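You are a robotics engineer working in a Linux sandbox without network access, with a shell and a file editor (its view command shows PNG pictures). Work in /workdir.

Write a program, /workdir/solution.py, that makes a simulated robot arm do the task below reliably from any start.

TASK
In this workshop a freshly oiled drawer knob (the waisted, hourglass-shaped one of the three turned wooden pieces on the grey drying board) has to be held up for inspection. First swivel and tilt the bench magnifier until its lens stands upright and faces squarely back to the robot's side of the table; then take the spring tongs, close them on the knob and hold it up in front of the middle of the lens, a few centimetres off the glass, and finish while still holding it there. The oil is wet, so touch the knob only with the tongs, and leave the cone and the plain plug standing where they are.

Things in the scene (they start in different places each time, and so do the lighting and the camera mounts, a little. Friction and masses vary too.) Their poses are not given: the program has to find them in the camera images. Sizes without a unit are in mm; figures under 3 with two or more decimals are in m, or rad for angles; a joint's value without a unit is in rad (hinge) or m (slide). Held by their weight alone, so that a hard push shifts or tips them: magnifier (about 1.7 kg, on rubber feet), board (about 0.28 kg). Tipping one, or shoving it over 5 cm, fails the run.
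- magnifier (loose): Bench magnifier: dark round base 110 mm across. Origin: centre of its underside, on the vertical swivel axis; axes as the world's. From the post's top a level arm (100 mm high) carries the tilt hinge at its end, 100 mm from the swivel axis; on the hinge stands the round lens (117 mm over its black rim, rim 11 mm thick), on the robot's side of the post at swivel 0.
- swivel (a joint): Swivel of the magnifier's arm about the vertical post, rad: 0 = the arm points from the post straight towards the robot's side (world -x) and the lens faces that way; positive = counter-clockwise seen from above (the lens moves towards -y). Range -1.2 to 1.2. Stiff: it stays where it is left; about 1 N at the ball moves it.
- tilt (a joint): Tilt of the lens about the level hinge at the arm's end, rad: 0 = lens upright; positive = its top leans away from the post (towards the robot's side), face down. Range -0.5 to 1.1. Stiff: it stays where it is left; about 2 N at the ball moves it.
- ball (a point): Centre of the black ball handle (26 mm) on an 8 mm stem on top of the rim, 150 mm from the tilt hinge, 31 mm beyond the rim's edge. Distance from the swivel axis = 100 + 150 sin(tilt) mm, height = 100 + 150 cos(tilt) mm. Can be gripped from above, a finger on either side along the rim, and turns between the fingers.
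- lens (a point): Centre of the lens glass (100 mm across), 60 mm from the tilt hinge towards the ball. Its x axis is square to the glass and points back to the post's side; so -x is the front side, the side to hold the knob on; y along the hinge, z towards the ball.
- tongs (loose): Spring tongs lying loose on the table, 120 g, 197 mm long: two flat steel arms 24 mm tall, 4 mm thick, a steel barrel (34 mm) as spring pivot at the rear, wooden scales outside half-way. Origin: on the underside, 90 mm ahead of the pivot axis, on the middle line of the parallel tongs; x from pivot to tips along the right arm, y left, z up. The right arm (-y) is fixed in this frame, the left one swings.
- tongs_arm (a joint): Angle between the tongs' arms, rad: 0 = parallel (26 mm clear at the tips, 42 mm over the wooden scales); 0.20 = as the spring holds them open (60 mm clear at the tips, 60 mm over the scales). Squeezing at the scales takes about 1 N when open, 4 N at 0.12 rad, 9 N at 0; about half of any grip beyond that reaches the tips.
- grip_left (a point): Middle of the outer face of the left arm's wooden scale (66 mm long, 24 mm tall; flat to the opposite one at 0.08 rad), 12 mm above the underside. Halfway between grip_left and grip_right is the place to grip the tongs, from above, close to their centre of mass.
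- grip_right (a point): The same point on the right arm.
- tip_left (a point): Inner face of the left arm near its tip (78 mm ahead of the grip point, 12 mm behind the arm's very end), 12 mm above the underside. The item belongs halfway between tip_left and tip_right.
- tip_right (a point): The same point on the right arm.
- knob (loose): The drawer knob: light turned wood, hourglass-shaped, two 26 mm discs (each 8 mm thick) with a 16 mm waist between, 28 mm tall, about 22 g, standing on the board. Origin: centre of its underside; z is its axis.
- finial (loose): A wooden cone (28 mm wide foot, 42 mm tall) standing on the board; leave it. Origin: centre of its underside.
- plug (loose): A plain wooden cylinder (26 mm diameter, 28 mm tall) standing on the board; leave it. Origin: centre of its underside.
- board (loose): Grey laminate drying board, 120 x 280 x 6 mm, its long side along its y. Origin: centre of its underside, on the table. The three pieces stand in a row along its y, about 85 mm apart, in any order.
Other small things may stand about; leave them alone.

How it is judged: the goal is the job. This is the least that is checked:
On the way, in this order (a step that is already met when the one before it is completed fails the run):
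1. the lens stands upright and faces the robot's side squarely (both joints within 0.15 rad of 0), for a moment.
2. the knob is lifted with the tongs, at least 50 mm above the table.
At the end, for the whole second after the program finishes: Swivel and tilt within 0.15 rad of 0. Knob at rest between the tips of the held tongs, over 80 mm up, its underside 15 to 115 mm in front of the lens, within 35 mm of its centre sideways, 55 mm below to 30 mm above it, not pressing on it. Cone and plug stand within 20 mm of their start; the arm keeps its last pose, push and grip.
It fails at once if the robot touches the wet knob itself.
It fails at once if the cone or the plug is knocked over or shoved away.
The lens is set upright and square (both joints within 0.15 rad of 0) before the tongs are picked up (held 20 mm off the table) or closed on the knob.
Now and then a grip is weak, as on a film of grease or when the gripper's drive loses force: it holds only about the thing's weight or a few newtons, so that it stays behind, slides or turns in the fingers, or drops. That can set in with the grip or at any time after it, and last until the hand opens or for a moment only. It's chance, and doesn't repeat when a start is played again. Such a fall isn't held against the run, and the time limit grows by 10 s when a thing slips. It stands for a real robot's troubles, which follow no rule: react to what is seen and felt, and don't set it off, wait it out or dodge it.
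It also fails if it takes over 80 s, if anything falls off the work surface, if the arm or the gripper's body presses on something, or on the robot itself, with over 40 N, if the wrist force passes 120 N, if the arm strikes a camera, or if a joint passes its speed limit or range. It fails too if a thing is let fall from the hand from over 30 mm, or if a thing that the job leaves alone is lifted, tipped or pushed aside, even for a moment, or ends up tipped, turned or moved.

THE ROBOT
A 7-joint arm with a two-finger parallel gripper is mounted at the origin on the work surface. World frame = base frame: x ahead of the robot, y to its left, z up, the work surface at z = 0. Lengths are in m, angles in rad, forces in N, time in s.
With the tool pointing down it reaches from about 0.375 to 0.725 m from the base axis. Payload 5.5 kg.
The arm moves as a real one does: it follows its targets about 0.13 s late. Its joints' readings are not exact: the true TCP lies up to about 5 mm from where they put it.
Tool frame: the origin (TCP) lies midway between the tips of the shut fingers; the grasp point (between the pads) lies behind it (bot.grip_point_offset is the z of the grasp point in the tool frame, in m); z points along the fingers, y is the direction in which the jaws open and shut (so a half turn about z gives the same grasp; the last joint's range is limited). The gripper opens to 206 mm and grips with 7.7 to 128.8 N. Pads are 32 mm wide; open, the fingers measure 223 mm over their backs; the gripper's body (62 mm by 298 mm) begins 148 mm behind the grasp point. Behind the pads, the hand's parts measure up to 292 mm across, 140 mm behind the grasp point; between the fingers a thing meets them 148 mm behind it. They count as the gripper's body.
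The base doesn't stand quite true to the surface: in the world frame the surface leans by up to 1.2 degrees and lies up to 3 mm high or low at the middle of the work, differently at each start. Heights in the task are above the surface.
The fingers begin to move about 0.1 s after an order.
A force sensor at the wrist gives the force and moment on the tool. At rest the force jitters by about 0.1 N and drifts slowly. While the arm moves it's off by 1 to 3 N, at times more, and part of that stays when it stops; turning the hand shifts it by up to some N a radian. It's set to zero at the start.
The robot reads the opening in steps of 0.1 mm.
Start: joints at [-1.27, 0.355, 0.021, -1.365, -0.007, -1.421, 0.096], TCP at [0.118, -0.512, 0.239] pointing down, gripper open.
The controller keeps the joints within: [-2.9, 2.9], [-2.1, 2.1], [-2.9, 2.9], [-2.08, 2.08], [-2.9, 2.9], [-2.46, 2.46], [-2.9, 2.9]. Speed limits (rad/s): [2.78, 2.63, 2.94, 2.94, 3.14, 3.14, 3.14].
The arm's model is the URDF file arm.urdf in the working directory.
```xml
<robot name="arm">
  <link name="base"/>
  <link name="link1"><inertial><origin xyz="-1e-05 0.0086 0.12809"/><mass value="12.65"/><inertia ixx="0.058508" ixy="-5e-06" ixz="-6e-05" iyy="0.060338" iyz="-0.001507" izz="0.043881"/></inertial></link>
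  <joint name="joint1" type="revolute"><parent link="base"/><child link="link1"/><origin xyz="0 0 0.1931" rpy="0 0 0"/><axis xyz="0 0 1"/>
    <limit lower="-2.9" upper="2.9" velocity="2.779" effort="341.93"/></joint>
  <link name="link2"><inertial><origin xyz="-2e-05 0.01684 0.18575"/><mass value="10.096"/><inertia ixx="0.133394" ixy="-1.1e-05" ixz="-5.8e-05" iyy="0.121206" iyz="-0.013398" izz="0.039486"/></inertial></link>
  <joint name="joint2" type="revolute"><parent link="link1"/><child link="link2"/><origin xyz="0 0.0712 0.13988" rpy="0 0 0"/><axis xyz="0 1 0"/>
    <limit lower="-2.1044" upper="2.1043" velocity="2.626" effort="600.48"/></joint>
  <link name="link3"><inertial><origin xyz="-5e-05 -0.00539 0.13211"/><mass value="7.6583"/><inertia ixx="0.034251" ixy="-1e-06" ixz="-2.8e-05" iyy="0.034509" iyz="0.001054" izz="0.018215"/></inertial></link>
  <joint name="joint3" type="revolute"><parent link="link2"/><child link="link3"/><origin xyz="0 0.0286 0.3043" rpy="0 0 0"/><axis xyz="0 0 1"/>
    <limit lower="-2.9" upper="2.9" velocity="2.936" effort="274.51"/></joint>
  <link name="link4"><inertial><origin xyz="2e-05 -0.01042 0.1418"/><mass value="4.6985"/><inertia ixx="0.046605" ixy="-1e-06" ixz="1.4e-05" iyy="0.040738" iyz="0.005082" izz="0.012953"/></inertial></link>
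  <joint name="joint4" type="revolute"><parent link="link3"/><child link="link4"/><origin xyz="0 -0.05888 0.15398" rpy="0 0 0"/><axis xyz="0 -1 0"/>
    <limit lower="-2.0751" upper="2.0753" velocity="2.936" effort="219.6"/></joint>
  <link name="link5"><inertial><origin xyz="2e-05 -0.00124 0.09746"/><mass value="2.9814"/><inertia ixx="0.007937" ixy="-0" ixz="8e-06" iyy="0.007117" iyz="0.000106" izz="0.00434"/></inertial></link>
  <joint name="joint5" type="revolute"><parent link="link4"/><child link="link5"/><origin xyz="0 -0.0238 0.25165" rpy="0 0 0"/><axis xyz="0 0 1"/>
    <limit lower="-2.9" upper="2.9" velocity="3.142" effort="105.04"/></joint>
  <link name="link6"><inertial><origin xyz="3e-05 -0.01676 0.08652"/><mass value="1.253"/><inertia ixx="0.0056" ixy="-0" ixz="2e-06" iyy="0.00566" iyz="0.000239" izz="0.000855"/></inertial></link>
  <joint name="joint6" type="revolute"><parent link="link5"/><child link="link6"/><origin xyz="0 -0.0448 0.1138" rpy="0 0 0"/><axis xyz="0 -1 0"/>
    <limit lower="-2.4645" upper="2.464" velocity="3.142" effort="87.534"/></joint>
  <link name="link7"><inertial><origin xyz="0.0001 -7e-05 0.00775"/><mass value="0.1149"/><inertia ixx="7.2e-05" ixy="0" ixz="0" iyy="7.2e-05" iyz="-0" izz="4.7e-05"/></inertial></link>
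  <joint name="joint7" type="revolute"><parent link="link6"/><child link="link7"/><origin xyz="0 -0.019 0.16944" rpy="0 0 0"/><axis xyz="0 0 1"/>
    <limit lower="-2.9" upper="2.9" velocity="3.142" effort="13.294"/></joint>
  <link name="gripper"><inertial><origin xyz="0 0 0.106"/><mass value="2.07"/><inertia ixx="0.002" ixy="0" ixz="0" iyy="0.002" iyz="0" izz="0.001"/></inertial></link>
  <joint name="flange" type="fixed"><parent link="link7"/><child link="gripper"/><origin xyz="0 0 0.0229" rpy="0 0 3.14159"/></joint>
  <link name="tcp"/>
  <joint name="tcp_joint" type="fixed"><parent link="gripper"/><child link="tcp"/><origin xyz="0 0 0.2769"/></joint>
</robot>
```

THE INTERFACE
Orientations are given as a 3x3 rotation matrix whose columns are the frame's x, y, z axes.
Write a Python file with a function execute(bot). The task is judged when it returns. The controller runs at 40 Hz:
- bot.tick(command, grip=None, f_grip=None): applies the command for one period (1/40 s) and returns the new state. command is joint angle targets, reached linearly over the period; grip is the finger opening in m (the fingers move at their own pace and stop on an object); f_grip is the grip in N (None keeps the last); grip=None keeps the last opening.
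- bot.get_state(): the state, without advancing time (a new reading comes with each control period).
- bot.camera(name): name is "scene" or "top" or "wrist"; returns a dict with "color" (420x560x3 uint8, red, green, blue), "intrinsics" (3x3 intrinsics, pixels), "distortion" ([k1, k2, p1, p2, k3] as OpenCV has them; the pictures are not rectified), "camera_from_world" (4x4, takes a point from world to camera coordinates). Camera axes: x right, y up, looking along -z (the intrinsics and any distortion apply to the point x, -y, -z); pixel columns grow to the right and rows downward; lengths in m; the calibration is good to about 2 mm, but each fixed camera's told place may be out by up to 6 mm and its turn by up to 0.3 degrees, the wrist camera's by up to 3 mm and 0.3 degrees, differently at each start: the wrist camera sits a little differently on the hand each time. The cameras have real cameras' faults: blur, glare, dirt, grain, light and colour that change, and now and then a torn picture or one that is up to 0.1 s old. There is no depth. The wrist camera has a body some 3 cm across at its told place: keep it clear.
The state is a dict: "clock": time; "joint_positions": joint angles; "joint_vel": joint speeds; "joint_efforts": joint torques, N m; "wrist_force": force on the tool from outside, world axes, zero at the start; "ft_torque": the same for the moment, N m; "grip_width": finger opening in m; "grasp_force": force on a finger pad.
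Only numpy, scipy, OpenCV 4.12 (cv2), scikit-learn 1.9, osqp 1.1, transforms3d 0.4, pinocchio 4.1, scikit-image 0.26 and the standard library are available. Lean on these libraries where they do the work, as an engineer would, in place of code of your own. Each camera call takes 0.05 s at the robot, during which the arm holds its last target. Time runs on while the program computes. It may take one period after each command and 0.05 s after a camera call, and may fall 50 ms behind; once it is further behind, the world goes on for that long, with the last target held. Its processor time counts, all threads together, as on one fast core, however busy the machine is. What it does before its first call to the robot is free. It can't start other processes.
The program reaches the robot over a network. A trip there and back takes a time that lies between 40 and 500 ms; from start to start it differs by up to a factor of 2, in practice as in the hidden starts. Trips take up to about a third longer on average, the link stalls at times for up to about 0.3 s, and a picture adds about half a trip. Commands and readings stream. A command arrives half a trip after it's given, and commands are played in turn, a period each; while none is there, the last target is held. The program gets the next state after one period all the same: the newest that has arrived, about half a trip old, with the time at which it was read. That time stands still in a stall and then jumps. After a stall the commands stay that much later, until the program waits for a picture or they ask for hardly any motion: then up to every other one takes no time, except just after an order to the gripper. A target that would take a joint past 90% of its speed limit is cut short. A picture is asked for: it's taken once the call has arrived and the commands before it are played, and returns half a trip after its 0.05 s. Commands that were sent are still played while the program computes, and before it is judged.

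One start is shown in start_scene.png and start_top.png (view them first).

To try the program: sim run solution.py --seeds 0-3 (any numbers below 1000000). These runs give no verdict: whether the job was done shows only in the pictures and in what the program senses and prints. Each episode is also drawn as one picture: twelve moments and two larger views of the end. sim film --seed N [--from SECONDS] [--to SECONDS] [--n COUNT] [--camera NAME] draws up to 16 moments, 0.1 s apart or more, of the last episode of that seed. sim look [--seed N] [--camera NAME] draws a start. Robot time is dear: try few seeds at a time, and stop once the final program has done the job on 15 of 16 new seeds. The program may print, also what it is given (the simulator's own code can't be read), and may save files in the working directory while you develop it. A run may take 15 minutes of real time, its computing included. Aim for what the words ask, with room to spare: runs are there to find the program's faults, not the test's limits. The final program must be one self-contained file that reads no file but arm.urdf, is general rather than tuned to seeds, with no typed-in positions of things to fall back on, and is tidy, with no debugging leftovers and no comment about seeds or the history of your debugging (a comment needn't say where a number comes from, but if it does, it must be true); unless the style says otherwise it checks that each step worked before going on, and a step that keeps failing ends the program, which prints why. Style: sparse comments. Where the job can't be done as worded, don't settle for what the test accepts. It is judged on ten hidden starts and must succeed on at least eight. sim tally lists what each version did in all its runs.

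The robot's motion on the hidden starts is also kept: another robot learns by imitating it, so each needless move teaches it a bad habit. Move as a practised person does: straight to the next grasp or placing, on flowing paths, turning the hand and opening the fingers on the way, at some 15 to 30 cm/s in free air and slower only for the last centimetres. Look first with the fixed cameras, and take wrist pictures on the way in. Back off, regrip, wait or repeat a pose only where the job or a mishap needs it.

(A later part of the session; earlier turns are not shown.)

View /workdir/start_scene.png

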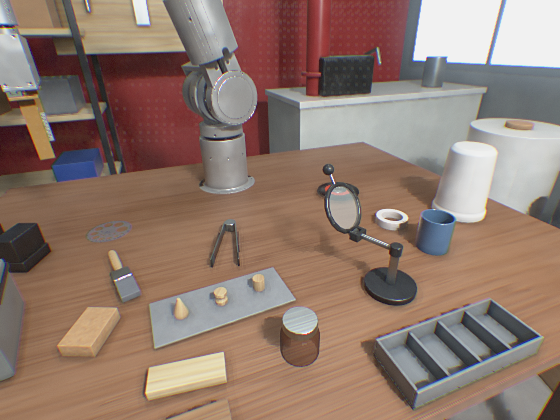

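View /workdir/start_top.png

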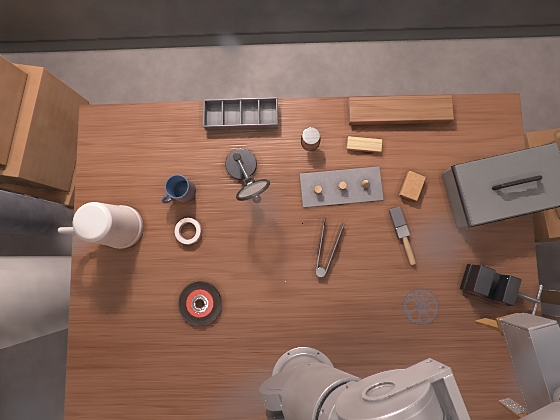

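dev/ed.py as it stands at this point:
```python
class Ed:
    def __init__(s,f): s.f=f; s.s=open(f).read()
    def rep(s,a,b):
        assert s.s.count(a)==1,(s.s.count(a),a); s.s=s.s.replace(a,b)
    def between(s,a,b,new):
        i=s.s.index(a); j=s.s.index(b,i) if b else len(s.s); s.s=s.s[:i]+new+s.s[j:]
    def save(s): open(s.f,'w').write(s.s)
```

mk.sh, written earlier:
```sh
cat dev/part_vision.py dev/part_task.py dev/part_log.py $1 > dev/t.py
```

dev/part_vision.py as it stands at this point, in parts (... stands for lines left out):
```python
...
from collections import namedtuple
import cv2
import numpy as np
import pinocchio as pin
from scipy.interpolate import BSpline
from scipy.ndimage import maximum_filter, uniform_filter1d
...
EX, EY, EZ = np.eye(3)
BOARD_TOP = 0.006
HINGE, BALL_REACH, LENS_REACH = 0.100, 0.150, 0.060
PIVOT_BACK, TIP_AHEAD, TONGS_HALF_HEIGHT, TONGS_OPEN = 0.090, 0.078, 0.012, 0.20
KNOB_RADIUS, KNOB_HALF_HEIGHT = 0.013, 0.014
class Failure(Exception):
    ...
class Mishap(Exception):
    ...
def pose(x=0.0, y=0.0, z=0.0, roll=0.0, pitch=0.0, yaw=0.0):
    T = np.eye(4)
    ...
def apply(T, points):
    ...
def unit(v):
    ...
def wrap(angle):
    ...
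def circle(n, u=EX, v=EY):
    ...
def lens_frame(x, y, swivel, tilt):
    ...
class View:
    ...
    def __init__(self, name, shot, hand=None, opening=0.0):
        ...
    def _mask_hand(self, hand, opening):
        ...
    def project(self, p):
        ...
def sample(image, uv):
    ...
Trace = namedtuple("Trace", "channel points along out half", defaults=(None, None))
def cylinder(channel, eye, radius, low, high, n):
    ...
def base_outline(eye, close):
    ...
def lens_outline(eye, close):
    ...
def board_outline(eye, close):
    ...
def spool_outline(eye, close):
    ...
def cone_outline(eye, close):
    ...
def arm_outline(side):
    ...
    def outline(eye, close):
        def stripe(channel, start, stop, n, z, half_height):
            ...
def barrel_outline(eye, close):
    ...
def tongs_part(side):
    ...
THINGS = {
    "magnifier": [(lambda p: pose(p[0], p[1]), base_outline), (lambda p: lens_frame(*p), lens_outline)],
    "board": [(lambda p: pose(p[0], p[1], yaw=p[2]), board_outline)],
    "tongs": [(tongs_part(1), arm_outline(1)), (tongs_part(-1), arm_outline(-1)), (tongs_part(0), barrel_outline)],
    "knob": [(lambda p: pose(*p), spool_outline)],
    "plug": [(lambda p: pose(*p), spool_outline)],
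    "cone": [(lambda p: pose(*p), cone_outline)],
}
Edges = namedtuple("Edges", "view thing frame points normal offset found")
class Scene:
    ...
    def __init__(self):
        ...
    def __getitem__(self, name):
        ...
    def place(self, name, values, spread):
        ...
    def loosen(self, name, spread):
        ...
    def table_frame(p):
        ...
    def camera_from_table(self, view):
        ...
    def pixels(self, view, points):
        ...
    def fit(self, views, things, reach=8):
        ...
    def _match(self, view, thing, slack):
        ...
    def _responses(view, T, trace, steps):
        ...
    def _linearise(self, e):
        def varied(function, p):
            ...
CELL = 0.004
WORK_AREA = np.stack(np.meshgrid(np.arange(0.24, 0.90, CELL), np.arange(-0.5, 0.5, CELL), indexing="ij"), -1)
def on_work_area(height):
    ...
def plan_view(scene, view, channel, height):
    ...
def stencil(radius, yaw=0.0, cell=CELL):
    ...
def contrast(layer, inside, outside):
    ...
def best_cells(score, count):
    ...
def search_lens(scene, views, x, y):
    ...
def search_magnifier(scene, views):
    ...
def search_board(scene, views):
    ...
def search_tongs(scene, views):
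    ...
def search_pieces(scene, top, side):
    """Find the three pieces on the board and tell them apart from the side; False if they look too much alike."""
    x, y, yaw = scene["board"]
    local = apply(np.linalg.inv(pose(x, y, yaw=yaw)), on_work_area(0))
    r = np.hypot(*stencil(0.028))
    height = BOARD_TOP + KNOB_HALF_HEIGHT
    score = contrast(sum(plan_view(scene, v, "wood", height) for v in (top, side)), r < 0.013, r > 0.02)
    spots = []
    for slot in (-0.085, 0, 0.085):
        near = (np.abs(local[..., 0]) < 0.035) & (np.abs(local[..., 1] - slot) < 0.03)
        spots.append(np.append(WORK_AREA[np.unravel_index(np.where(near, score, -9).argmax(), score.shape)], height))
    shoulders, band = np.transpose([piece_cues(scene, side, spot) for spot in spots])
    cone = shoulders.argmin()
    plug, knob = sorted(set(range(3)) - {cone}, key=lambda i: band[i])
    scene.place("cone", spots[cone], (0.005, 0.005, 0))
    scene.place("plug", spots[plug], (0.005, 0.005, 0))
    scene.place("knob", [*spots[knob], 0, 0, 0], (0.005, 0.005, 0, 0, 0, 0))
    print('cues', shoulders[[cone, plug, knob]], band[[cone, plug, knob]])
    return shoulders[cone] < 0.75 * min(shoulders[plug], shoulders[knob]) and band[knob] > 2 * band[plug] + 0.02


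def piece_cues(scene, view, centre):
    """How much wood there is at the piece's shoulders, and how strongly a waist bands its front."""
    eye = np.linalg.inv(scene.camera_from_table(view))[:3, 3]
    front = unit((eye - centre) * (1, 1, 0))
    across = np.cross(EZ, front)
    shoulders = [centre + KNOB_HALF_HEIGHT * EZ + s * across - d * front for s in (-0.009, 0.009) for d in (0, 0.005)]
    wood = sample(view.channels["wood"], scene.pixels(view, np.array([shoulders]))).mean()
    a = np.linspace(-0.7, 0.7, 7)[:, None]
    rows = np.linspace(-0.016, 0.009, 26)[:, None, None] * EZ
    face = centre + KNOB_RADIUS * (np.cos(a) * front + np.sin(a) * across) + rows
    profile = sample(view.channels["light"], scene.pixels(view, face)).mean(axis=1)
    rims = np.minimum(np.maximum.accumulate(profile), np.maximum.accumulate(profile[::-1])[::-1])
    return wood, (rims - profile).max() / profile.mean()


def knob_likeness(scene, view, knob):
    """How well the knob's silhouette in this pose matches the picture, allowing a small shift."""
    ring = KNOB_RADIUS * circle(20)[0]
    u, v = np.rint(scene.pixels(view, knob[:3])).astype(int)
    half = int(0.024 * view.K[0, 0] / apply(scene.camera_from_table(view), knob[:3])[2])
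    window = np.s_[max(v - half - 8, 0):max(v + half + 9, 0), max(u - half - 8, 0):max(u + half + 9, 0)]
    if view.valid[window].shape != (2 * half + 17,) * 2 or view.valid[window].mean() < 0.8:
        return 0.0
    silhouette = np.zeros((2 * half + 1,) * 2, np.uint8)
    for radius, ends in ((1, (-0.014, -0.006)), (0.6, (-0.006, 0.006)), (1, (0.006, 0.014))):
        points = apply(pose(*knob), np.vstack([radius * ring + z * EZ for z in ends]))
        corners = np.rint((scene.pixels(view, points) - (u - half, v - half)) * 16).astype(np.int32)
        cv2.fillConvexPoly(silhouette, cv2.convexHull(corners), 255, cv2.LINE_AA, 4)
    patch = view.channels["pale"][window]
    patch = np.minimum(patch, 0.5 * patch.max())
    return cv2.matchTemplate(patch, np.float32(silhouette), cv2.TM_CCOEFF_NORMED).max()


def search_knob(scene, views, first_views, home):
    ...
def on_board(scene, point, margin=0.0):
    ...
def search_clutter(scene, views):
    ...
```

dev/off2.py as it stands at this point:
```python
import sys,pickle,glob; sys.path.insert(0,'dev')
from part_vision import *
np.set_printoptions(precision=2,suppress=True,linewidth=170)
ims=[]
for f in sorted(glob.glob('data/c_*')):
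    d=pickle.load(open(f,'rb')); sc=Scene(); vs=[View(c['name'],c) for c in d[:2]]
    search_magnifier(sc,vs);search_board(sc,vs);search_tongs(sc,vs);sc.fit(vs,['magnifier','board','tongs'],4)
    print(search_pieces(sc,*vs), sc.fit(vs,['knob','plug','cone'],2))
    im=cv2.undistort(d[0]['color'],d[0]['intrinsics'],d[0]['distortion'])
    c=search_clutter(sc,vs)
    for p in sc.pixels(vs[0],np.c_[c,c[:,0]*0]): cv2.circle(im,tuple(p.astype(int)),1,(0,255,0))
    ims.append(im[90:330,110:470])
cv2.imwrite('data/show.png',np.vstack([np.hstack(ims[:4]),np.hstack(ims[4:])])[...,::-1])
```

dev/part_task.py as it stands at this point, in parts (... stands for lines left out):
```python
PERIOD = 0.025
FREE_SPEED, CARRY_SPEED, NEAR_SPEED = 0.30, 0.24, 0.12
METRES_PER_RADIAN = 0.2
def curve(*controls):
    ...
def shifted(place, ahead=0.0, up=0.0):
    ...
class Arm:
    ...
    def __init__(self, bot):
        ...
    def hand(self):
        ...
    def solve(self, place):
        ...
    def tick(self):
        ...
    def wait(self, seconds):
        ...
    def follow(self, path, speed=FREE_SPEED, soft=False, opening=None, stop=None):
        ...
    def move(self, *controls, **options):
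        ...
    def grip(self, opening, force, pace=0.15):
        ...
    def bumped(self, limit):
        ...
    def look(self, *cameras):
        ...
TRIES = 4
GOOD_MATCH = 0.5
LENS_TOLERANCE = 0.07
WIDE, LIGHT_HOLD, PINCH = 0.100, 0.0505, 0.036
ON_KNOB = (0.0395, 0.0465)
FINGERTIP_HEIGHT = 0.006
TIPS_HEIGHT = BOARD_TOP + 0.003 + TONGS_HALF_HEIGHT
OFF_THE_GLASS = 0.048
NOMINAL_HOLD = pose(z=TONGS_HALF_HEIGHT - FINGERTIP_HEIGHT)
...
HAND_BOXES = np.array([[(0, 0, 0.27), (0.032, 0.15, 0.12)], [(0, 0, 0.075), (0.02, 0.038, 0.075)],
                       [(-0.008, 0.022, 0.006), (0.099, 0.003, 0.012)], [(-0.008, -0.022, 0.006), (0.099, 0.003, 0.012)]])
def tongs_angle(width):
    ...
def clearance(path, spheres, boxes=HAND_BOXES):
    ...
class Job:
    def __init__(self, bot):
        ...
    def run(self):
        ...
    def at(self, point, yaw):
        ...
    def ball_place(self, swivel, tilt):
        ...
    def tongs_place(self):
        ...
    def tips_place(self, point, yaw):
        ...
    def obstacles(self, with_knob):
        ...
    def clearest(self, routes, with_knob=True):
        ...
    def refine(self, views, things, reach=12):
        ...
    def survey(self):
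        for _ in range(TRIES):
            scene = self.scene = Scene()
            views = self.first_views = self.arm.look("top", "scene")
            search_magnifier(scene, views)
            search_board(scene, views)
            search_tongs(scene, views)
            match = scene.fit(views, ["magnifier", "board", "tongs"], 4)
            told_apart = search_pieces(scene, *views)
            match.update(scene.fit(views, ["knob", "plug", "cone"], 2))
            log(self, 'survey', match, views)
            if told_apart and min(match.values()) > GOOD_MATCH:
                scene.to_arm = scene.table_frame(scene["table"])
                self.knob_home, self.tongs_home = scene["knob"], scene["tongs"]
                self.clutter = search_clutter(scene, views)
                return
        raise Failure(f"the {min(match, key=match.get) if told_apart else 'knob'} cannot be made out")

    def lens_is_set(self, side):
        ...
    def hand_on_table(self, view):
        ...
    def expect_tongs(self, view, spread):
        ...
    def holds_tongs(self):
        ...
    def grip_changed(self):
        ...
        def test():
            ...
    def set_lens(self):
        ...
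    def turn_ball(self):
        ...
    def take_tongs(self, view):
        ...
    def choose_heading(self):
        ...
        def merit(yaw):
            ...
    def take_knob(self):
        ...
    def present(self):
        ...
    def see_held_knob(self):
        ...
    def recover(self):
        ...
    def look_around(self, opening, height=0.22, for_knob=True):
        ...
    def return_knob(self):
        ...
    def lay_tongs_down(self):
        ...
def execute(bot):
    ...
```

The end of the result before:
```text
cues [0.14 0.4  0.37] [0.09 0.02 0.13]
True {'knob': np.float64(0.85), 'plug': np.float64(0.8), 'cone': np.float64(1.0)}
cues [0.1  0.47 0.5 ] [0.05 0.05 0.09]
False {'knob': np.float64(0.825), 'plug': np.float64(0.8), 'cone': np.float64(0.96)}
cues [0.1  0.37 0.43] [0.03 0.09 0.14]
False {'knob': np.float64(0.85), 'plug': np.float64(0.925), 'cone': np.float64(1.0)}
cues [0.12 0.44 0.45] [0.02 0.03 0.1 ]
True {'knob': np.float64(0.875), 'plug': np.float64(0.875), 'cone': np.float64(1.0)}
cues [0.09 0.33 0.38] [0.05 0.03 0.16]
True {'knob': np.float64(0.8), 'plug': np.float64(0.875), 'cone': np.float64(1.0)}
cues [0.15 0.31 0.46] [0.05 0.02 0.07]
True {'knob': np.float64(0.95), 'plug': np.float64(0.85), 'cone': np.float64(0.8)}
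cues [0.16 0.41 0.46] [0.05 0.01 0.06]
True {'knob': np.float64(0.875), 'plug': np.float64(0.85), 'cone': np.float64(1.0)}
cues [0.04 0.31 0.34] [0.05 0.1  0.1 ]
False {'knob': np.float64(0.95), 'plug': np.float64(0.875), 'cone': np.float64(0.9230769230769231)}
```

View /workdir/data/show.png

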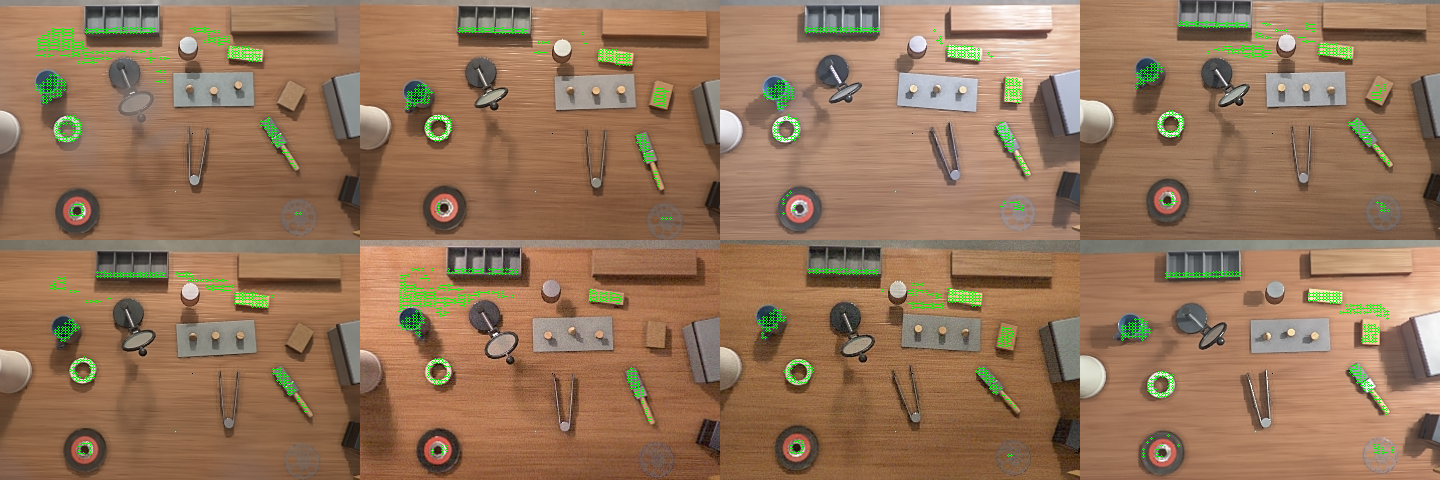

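```bash
cd /workdir; python3 - <<'E'
import sys; sys.path.insert(0,'dev')
from ed import Ed
e=Ed('dev/part_vision.py')
e.rep('rows = np.linspace(-0.016, 0.009, 26)','rows = np.linspace(-0.014, 0.009, 24)')
e.between('    rims = np.minimum','\n\ndef knob_likeness','''    troughs = np.maximum(np.minimum.accumulate(profile), np.minimum.accumulate(profile[::-1])[::-1])
    return wood, (profile - troughs).max() / profile.mean()
''')
e.save()
E
cat >> dev/off2.py <<'E'
rows=[]
for f in sorted(glob.glob('data/c_*')):
    d=pickle.load(open(f,'rb')); sc=Scene(); vs=[View(c['name'],c) for c in d[:2]]
    search_board(sc,vs);sc.fit(vs,['board'],4);search_pieces(sc,*vs);sc.fit(vs,['knob','plug','cone'],2)
    im=cv2.undistort(d[1]['color'],d[1]['intrinsics'],d[1]['distortion'])
    print([np.round(piece_cues(sc,vs[1],sc[k][:3]),2) for k in ('knob','plug','cone')])
    rows.append(np.vstack([cv2.resize(cv2.getRectSubPix(im,(30,30),tuple(map(float,sc.pixels(vs[1],sc[k][:3])))),None,fx=6,fy=6,interpolation=cv2.INTER_CUBIC) for k in ('knob','plug','cone')]))
cv2.imwrite('data/show.png',np.hstack(rows)[...,::-1])
E
python3 dev/off2.py | tail -16
```

View /workdir/data/show.png

```text
cues [0.15 0.4  0.39] [0.   0.   0.26]
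[array([0.35, 0.27], dtype=float32), array([0.41, 0.  ], dtype=float32), array([0.01, 0.01], dtype=float32)]
cues [0.12 0.52 0.48] [0.   0.   0.33]
[array([0.47, 0.34], dtype=float32), array([0.44, 0.  ], dtype=float32), array([0.01, 0.02], dtype=float32)]
cues [0.12 0.33 0.28] [0.01 0.   0.28]
[array([0.35, 0.28], dtype=float32), array([0.36, 0.  ], dtype=float32), array([0.04, 0.02], dtype=float32)]
cues [0.18 0.41 0.45] [0.   0.   0.26]
[array([0.41, 0.27], dtype=float32), array([0.42, 0.  ], dtype=float32), array([0.03, 0.01], dtype=float32)]
cues [0.06 0.34 0.36] [0.   0.   0.26]
[array([0.29, 0.29], dtype=float32), array([0.32, 0.  ], dtype=float32), array([-0.01,  0.01], dtype=float32)]
cues [0.12 0.41 0.48] [0.   0.   0.18]
[array([0.43, 0.18], dtype=float32), array([0.42, 0.  ], dtype=float32), array([0.03, 0.01], dtype=float32)]
cues [0.21 0.41 0.46] [0.   0.   0.11]
[array([0.43, 0.12], dtype=float32), array([0.41, 0.  ], dtype=float32), array([0.03, 0.01], dtype=float32)]
cues [-0.01  0.29  0.35] [0.   0.   0.32]
[array([0.36, 0.34], dtype=float32), array([0.31, 0.  ], dtype=float32), array([0., 0.], dtype=float32)]
```

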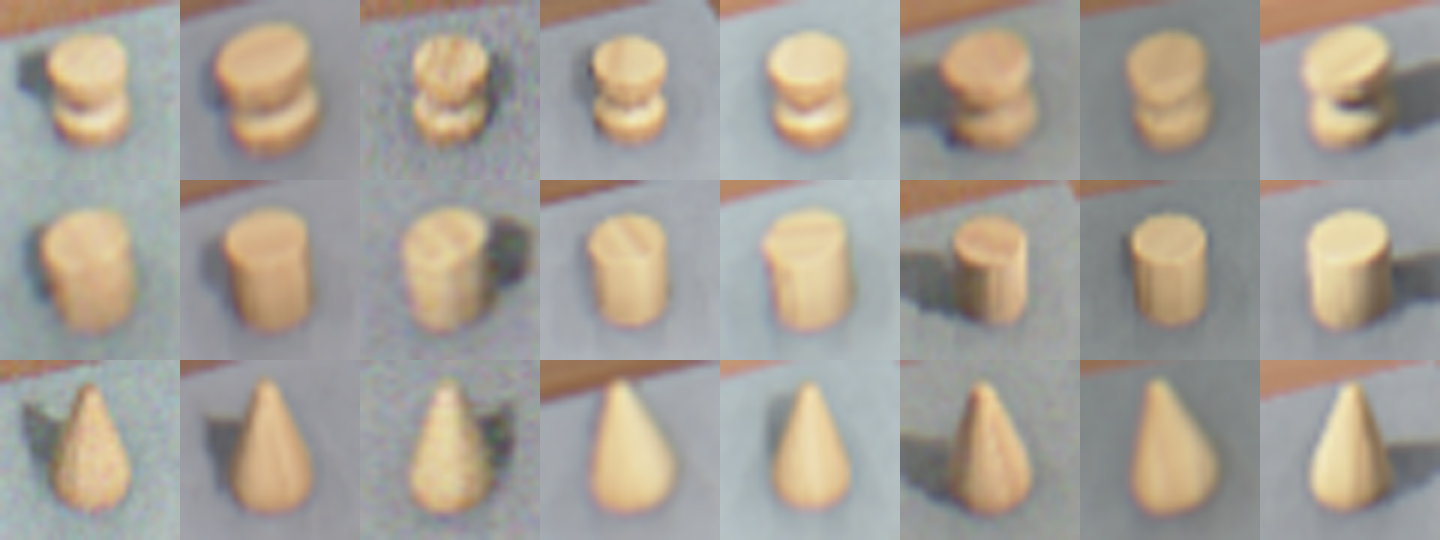

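```bash
cd /workdir; python3 - <<'E'
import sys; sys.path.insert(0,'dev')
from ed import Ed
e=Ed('dev/part_vision.py')
e.between('    shoulders, band = np.transpose','\n\ndef piece_cues','''    names = ("cone", "plug", "knob")

    def assign(places):
        for name, place in zip(names, places):
            n = len(scene[name])
            scene.place(name, [*place, 0, 0, 0][:n], (0.004, 0.004, 0, 0, 0, 0)[:n])

    assign(sorted(spots, key=lambda spot: piece_cues(scene, side, spot)[0]))
    scene.fit([top, side], names, 2)
    spots = np.array([scene[name][:3] for name in names])
    shoulders, band = np.transpose([piece_cues(scene, side, spot) for spot in spots])
    assign(spots if band[2] > band[1] else spots[[0, 2, 1]])
    print('cues', shoulders, band)
    return shoulders[0] < 0.6 * shoulders[1:].min() and band[1:].max() > 2 * band[1:].min() + 0.02
''')
e.save()
e=Ed('dev/part_task.py')
e.rep('''            match.update(scene.fit(views, ["knob", "plug", "cone"], 2))
''','')
e.save()
E
sh dev/mk.sh; sim run dev/t.py --seeds 2-7 | cut -c1-250
```

```text
seed 2: ran (20.45 s, 0.6 s of it while the program computed)
  peaks (forces smoothed over 0.04 s; joint_speed as a share of its limit): {'wrist_N': 11.15, 'joint_speed': 0.34}
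  printed:
    cues [0.0242 0.4019 0.4219] [0.0115 0.     0.1164]
    0.76 survey {'magnifier': 0.9, 'board': 1.0, 'tongs': 0.87} magnifier[0.7137 0.1966 0.4419 0.632 ] tongs[ 0.4534 -0.0287  0.012   0.      0.      0.2927  0.2013] 
    4.60 refine {'magnifier': 0.79, 'board': 1.0} magnifier[0.7139 0.1962 0.4424 0.6469] 
    10.68 refine {'magnifier': 0.96, 'board': 1.0} magnifier[0.7139 0.1963 0.0367 0.0158] 
    10.68 refine {'tongs': 0.97, 'board': 1.0} tongs[ 0.4522 -0.0303  0.012   0.      0.      0.2975  0.2025] 
    heading 0.10000000000000142 (np.float64(0.02951621795374688), np.float64(0.04224800492950382))
    gaps [0.015 0.015 0.015 0.015]
    14.30 refine {'knob': 0.83, 'board': 0.97} knob[ 0.6695 -0.1461  0.02    0.      0.      0.    ] 
    14.35 held [-0.0029 -0.0014 -0.0024] {'tongs': 0.86} tongs[ 0.5352 -0.1602  0.0462 -0.0087  0.0078  0.0956  0.1002] 
    gaps [0.015 0.015 0.015 0.015]
    18.97 final 0 {'knob': 0.38} knob[ 0.5654  0.1911  0.1522 -0.0015 -0.0004 -0.0641] 
    18.97 final 0.25 {'knob': 0.38} knob[ 0.5624  0.1904  0.1493 -0.027   0.2483 -0.0698] 
    18.97 final -0.25 {'knob': 0.33} knob[ 0.5683  0.1921  0.163   0.0234 -0.2494 -0.0647] 
    18.97 final 0.5 {'knob': 0.3} knob[ 0.5598  0.1906  0.1485 -0.0568  0.497  -0.0833] 
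    18.97 final -0.5 {'knob': 0.3} knob[ 0.5589  0.1918  0.1895  0.0509 -0.4999 -0.0721] 
    18.97 final 0.75 {'knob': 0.05} knob[ 0.5432  0.1886  0.1046 -0.0976  0.7444 -0.1096] 
    miss [-0.0003  0.0003  0.0071]
    data/r_003159.pkl
seed 3: ran (21.86 s, 0.96 s of it while the program computed)
  peaks (forces smoothed over 0.04 s; joint_speed as a share of its limit): {'wrist_N': 15.32, 'joint_speed': 0.3}
  printed:
    cues [0.0154 0.4179 0.4052] [0.006  0.     0.2674]
    1.07 survey {'magnifier': 0.95, 'board': 0.96, 'tongs': 0.94} magnifier[0.7049 0.1897 0.6414 0.4353] tongs[ 0.4366 -0.1146  0.012  -0.      0.      0.059   0.2005] 
    5.05 refine {'magnifier': 0.87, 'board': 1.0} magnifier[0.7049 0.1901 0.6414 0.4451] 
    11.57 refine {'magnifier': 0.96, 'board': 0.94} magnifier[0.7053 0.19   0.0092 0.0203] 
    11.57 refine {'tongs': 0.97, 'board': 1.0} tongs[ 0.4354 -0.115   0.012  -0.      0.      0.0621  0.2013] 
    heading 0.2000000000000015 (np.float64(0.028314629184285074), np.float64(0.03584727246298337))
    gaps [0.015 0.015 0.015 0.015]
    15.12 refine {'knob': 0.96, 'board': 0.95} knob[ 0.6551 -0.0398  0.02    0.      0.      0.    ] 
    15.12 held [-0.0033  0.0003 -0.0019] {'tongs': 0.79} tongs[ 0.52   -0.0672  0.0485 -0.0004  0.0196  0.2028  0.0983] 
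    gaps [0.015 0.015 0.015 0.015]
    19.44 final 0 {'knob': 0.29} knob[ 0.5559  0.1877  0.1571 -0.0051 -0.0016 -0.192 ] 
    19.44 final 0.25 {'knob': 0.42} knob[ 0.5538  0.186   0.136  -0.0555  0.2437 -0.1993] 
    19.44 final -0.25 {'knob': 0.12} knob[ 0.5567  0.1895  0.2059  0.0458 -0.2462 -0.1971] 
    19.49 final 0.5 {'knob': 0.35} knob[ 0.5509  0.1862  0.1386 -0.1133  0.4864 -0.2212] 
    19.49 final -0.5 {'knob': 0.35} knob[ 0.5506  0.1873  0.1844  0.1026 -0.4922 -0.2165] 
    19.49 final 0.75 {'knob': 0.25} knob[ 0.5252  0.1779  0.1143 -0.1885  0.7302 -0.2657] 
    miss [0.0029 0.0027 0.0231]
    20.49 final 0 {'knob': 0.71} knob[ 0.5608  0.1926  0.1704 -0.0033 -0.0026 -0.1908] 
    miss [-0.0041 -0.0039 -0.0114]
    data/r_021638.pkl
seed 4: ran (22.2 s, 0.67 s of it while the program computed)
  peaks (forces smoothed over 0.04 s; joint_speed as a share of its limit): {'wrist_N': 14.52, 'joint_speed': 0.35}
  printed:
    cues [-0.0044  0.3116  0.2968] [0.0068 0.     0.284 ]
    0.67 survey {'magnifier': 0.87, 'board': 0.98, 'tongs': 0.96} magnifier[0.738  0.212  0.4306 0.6331] tongs[ 0.4455 -0.1465  0.012  -0.      0.     -0.0084  0.2013] 
    4.71 refine {'magnifier': 0.75, 'board': 1.0} magnifier[0.7382 0.2131 0.4419 0.6475] 
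    10.96 refine {'magnifier': 0.94, 'board': 1.0} magnifier[0.7388 0.2128 0.0107 0.0201] 
    10.96 refine {'tongs': 1.0, 'board': 1.0} tongs[ 0.4446 -0.1465  0.012  -0.      0.     -0.0029  0.2017] 
    heading 1.3322676295501878e-15 (np.float64(0.029996599636771756), np.float64(0.03794348099341394))
    gaps [0.015 0.015 0.015 0.015]
    14.23 refine {'knob': 0.92, 'board': 1.0} knob[ 0.6581 -0.0987  0.02    0.      0.      0.    ] 
    14.28 held [-0.0016  0.0001 -0.0027] {'tongs': 0.8} tongs[ 0.5196 -0.1     0.0438  0.0047  0.014   0.0027  0.0984] 
    gaps [0.015 0.015 0.015 0.015]
    18.73 final 0 {'knob': 0.29} knob[ 0.5884  0.2106  0.1566 -0.001   0.      0.0098] 
    18.73 final 0.25 {'knob': 0.38} knob[ 0.5871  0.2093  0.1358 -0.0008  0.2502  0.0109] 
    18.73 final -0.25 {'knob': 0.17} knob[ 0.5881  0.2129  0.195  -0.0009 -0.2499  0.0088] 
    18.73 final 0.5 {'knob': 0.5} knob[ 0.5852  0.2086  0.1267 -0.0008  0.4991  0.0118] 
    18.79 final -0.5 {'knob': 0.5} knob[ 0.5818  0.211   0.1909 -0.0009 -0.5007  0.0078] 
    18.79 final 0.75 {'knob': 0.25} knob[0.5738 0.2069 0.1053 0.0007 0.7501 0.0137] 
    miss [0.0046 0.0027 0.0323]
    19.81 final 0 {'knob': 0.5} knob[ 0.5935  0.2147  0.1786  0.0001 -0.0011  0.0105] 
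    19.81 final 0.25 {'knob': 0.46} knob[0.5906 0.2143 0.1743 0.0006 0.2492 0.0119] 
    19.81 final -0.25 {'knob': 0.42} knob[ 0.5955  0.2183  0.2085  0.0001 -0.251   0.0093] 
    19.88 final 0.5 {'knob': 0.5} knob[0.589  0.2136 0.1629 0.0012 0.4988 0.0134] 
    19.88 final -0.5 {'knob': 0.4} knob[ 0.5857  0.2163  0.227   0.0002 -0.502   0.008 ] 
    19.88 final 0.75 {'knob': 0.15} knob[0.5773 0.2116 0.1384 0.0022 0.7489 0.0154] 
    miss [-0.0037 -0.0033 -0.0196]
    20.79 final 0 {'knob': 0.33} knob[ 0.5877  0.2143  0.1777 -0.0007  0.0003  0.0124] 
    20.79 final 0.25 {'knob': 0.42} knob[ 0.5829  0.2121  0.1496 -0.0008  0.2501  0.0135] 
    20.79 final -0.25 {'knob': 0.17} knob[ 0.5863  0.2167  0.1898 -0.0007 -0.2496  0.0114] 
    20.79 final 0.5 {'knob': 0.2} knob[0.5814 0.2098 0.1302 0.0003 0.5003 0.0148] 
    20.79 final -0.5 {'knob': 0.25} knob[ 0.5814  0.2151  0.2139 -0.0002 -0.4995  0.01  ] 
    20.79 final 0.75 {'knob': 0.3} knob[0.5665 0.2044 0.1176 0.001  0.7502 0.0165] 
    miss [ 0.007  -0.0007  0.0094]
    data/r_022001.pkl
seed 5: ran (20.9 s, 0.76 s of it while the program computed)
  peaks (forces smoothed over 0.04 s; joint_speed as a share of its limit): {'wrist_N': 16.82, 'joint_speed': 0.35}
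  printed:
    cues [0.0398 0.361  0.3529] [0.0182 0.     0.2767]
    1.04 survey {'magnifier': 0.9, 'board': 0.97, 'tongs': 0.89} magnifier[0.7355 0.2341 0.5144 0.4098] tongs[ 0.4511 -0.1577  0.012  -0.      0.      0.2697  0.1993] 
    5.09 refine {'magnifier': 0.9, 'board': 1.0} magnifier[0.7358 0.2348 0.5198 0.4207] 
    11.42 refine {'magnifier': 0.95, 'board': 0.94} magnifier[0.7363 0.2346 0.0201 0.0119] 
    11.42 refine {'tongs': 0.98, 'board': 1.0} tongs[ 0.4517 -0.1608  0.012  -0.      0.      0.2549  0.2003] 
    heading 0.10000000000000142 (np.float64(0.029714135430172466), np.float64(0.04310916407196718))
    gaps [0.015 0.015 0.015 0.015]
    14.93 refine {'knob': 1.0, 'board': 0.96} knob[ 0.6625 -0.0465  0.02    0.      0.      0.    ] 
    15.01 held [-0.0028 -0.     -0.0002] {'tongs': 0.76} tongs[ 0.5257 -0.0604  0.0497 -0.0128  0.0134  0.1048  0.0918] 
    gaps [0.015 0.015 0.015 0.015]
    19.48 final 0 {'knob': 1.0} knob[ 0.5868  0.2282  0.153  -0.0015 -0.0014 -0.0796] 
    miss [0.0008 0.0032 0.0064]
    data/r_016842.pkl
seed 6: ran (30.68 s, 0.18 s of it while the program computed)
  peaks (forces smoothed over 0.04 s; joint_speed as a share of its limit): {'wrist_N': 11.11, 'joint_speed': 0.39}
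  printed:
    cues [0.028  0.4125 0.4277] [0.009  0.     0.1801]
    0.57 survey {'magnifier': 0.86, 'board': 0.98, 'tongs': 0.75} magnifier[0.7211 0.1973 0.552  0.7877] tongs[ 0.4321 -0.0844  0.012   0.      0.      0.0182  0.2011] 
    4.53 refine {'magnifier': 0.73, 'board': 1.0} magnifier[0.7227 0.1984 0.5621 0.8197] 
    11.03 refine {'magnifier': 0.88, 'board': 0.96} magnifier[0.7215 0.2057 0.1132 0.0148] 
    13.47 refine {'magnifier': 0.7, 'board': 1.0} magnifier[0.7207 0.207  0.1301 0.0149] 
    18.67 refine {'magnifier': 0.9, 'board': 0.96} magnifier[0.7218 0.2089 0.0174 0.0126] 
    18.67 refine {'tongs': 0.97, 'board': 1.0} tongs[ 0.4323 -0.0875  0.012  -0.     -0.      0.0302  0.2019] 
    heading 1.3322676295501878e-15 (np.float64(0.02984315458498425), np.float64(0.05268784608512614))
    gaps [0.015 0.015 0.015 0.015]
    22.48 refine {'knob': 0.92, 'board': 0.96} knob[ 0.6577 -0.2063  0.02    0.      0.     -0.    ] 
    22.48 held [-0.0016 -0.001  -0.0034] {'tongs': 0.79} tongs[ 0.5221 -0.2006  0.0437 -0.0071  0.0146 -0.0044  0.1013] 
    gaps [0.015 0.015 0.015 0.015]
    27.31 final 0 {'knob': 0.21} knob[ 0.5734  0.2053  0.1679 -0.0009  0.0002  0.0149] 
    27.31 final 0.25 {'knob': 0.54} knob[ 0.568   0.2025  0.1295 -0.0011  0.25    0.0128] 
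    27.31 final -0.25 {'knob': 0.29} knob[ 0.5756  0.2046  0.1844 -0.0014 -0.2496  0.017 ] 
    27.31 final 0.5 {'knob': 0.35} knob[ 0.5584  0.2045  0.1237 -0.0021  0.4998  0.0103] 
    27.31 final -0.5 {'knob': 0.5} knob[ 0.5564  0.2087  0.2009 -0.002  -0.4999  0.0193] 
    27.31 final 0.75 {'knob': 0.25} knob[ 0.5529  0.204   0.1067 -0.0031  0.7504  0.0082] 
    miss [0.0051 0.0043 0.0299]
    28.36 final 0 {'knob': 0.75} knob[ 0.5777  0.2105  0.1804  0.     -0.0001  0.0158] 
    miss [-0.0046 -0.0037 -0.021 ]
    29.31 final 0 {'knob': 0.75} knob[ 0.5707  0.2071  0.1592 -0.0009  0.0017  0.0177] 
    miss [ 0.0024 -0.0002  0.0001]
    data/r_002605.pkl
seed 7: ran (21.31 s, 0.23 s of it while the program computed)
  peaks (forces smoothed over 0.04 s; joint_speed as a share of its limit): {'wrist_N': 16.94, 'joint_speed': 0.34}
  printed:
    cues [0.0105 0.4377 0.4665] [0.0179 0.     0.3423]
    0.58 survey {'magnifier': 0.9, 'board': 0.98, 'tongs': 0.89} magnifier[0.7245 0.2426 0.4904 0.5199] tongs[ 0.4449 -0.1636  0.012  -0.      0.      0.0078  0.2006] 
    4.62 refine {'magnifier': 0.81, 'board': 0.97} magnifier[0.7246 0.2431 0.4985 0.5294] 
    10.91 refine {'magnifier': 0.94, 'board': 0.96} magnifier[0.7252 0.243  0.0164 0.0144] 
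    10.91 refine {'tongs': 0.93, 'board': 1.0} tongs[ 0.4435 -0.1631  0.012  -0.      0.      0.0116  0.2011] 
    heading 1.3322676295501878e-15 (np.float64(0.029929499306456), np.float64(0.045839856294497425))
    gaps [0.015 0.015 0.015 0.015]
    14.77 refine {'knob': 1.0, 'board': 0.92} knob[ 0.6718 -0.2456  0.02    0.      0.     -0.    ] 
    14.77 held [-0.0019  0.0009 -0.0021] {'tongs': 0.85} tongs[ 0.5358 -0.2467  0.046  -0.0186  0.0085  0.0017  0.0999] 
    gaps [0.015 0.015 0.015 0.015]
    19.91 final 0 {'knob': 0.42} knob[ 0.5757  0.2398  0.1503 -0.0007  0.0003  0.0146] 
    19.91 final 0.25 {'knob': 0.38} knob[ 0.5726  0.2393  0.1469 -0.0013  0.2506  0.0095] 
    19.91 final -0.25 {'knob': 0.29} knob[ 0.5782  0.2413  0.1643 -0.0014 -0.2495  0.0197] 
    19.91 final 0.5 {'knob': 0.3} knob[ 0.5721  0.2372  0.1198 -0.0035  0.5005  0.0035] 
    19.91 final -0.5 {'knob': 0.2} knob[ 0.5686  0.2416  0.1934 -0.0035 -0.4996  0.0253] 
    19.91 final 0.75 {'knob': 0.05} knob[ 0.5532  0.2384  0.104  -0.008   0.7501 -0.004 ] 
    miss [0.0013 0.0011 0.0091]
    data/r_016633.pkl
seed 2 drawn, picture: /workdir/pics/film_17_2.png
seed 3 drawn, picture: /workdir/pics/film_17_3.png
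seed 4 drawn, picture: /workdir/pics/film_17_4.png
seed 5 drawn, picture: /workdir/pics/film_17_5.png
seed 6 drawn, picture: /workdir/pics/film_17_6.png
seed 7 drawn, picture: /workdir/pics/film_17_7.png
6 run
```

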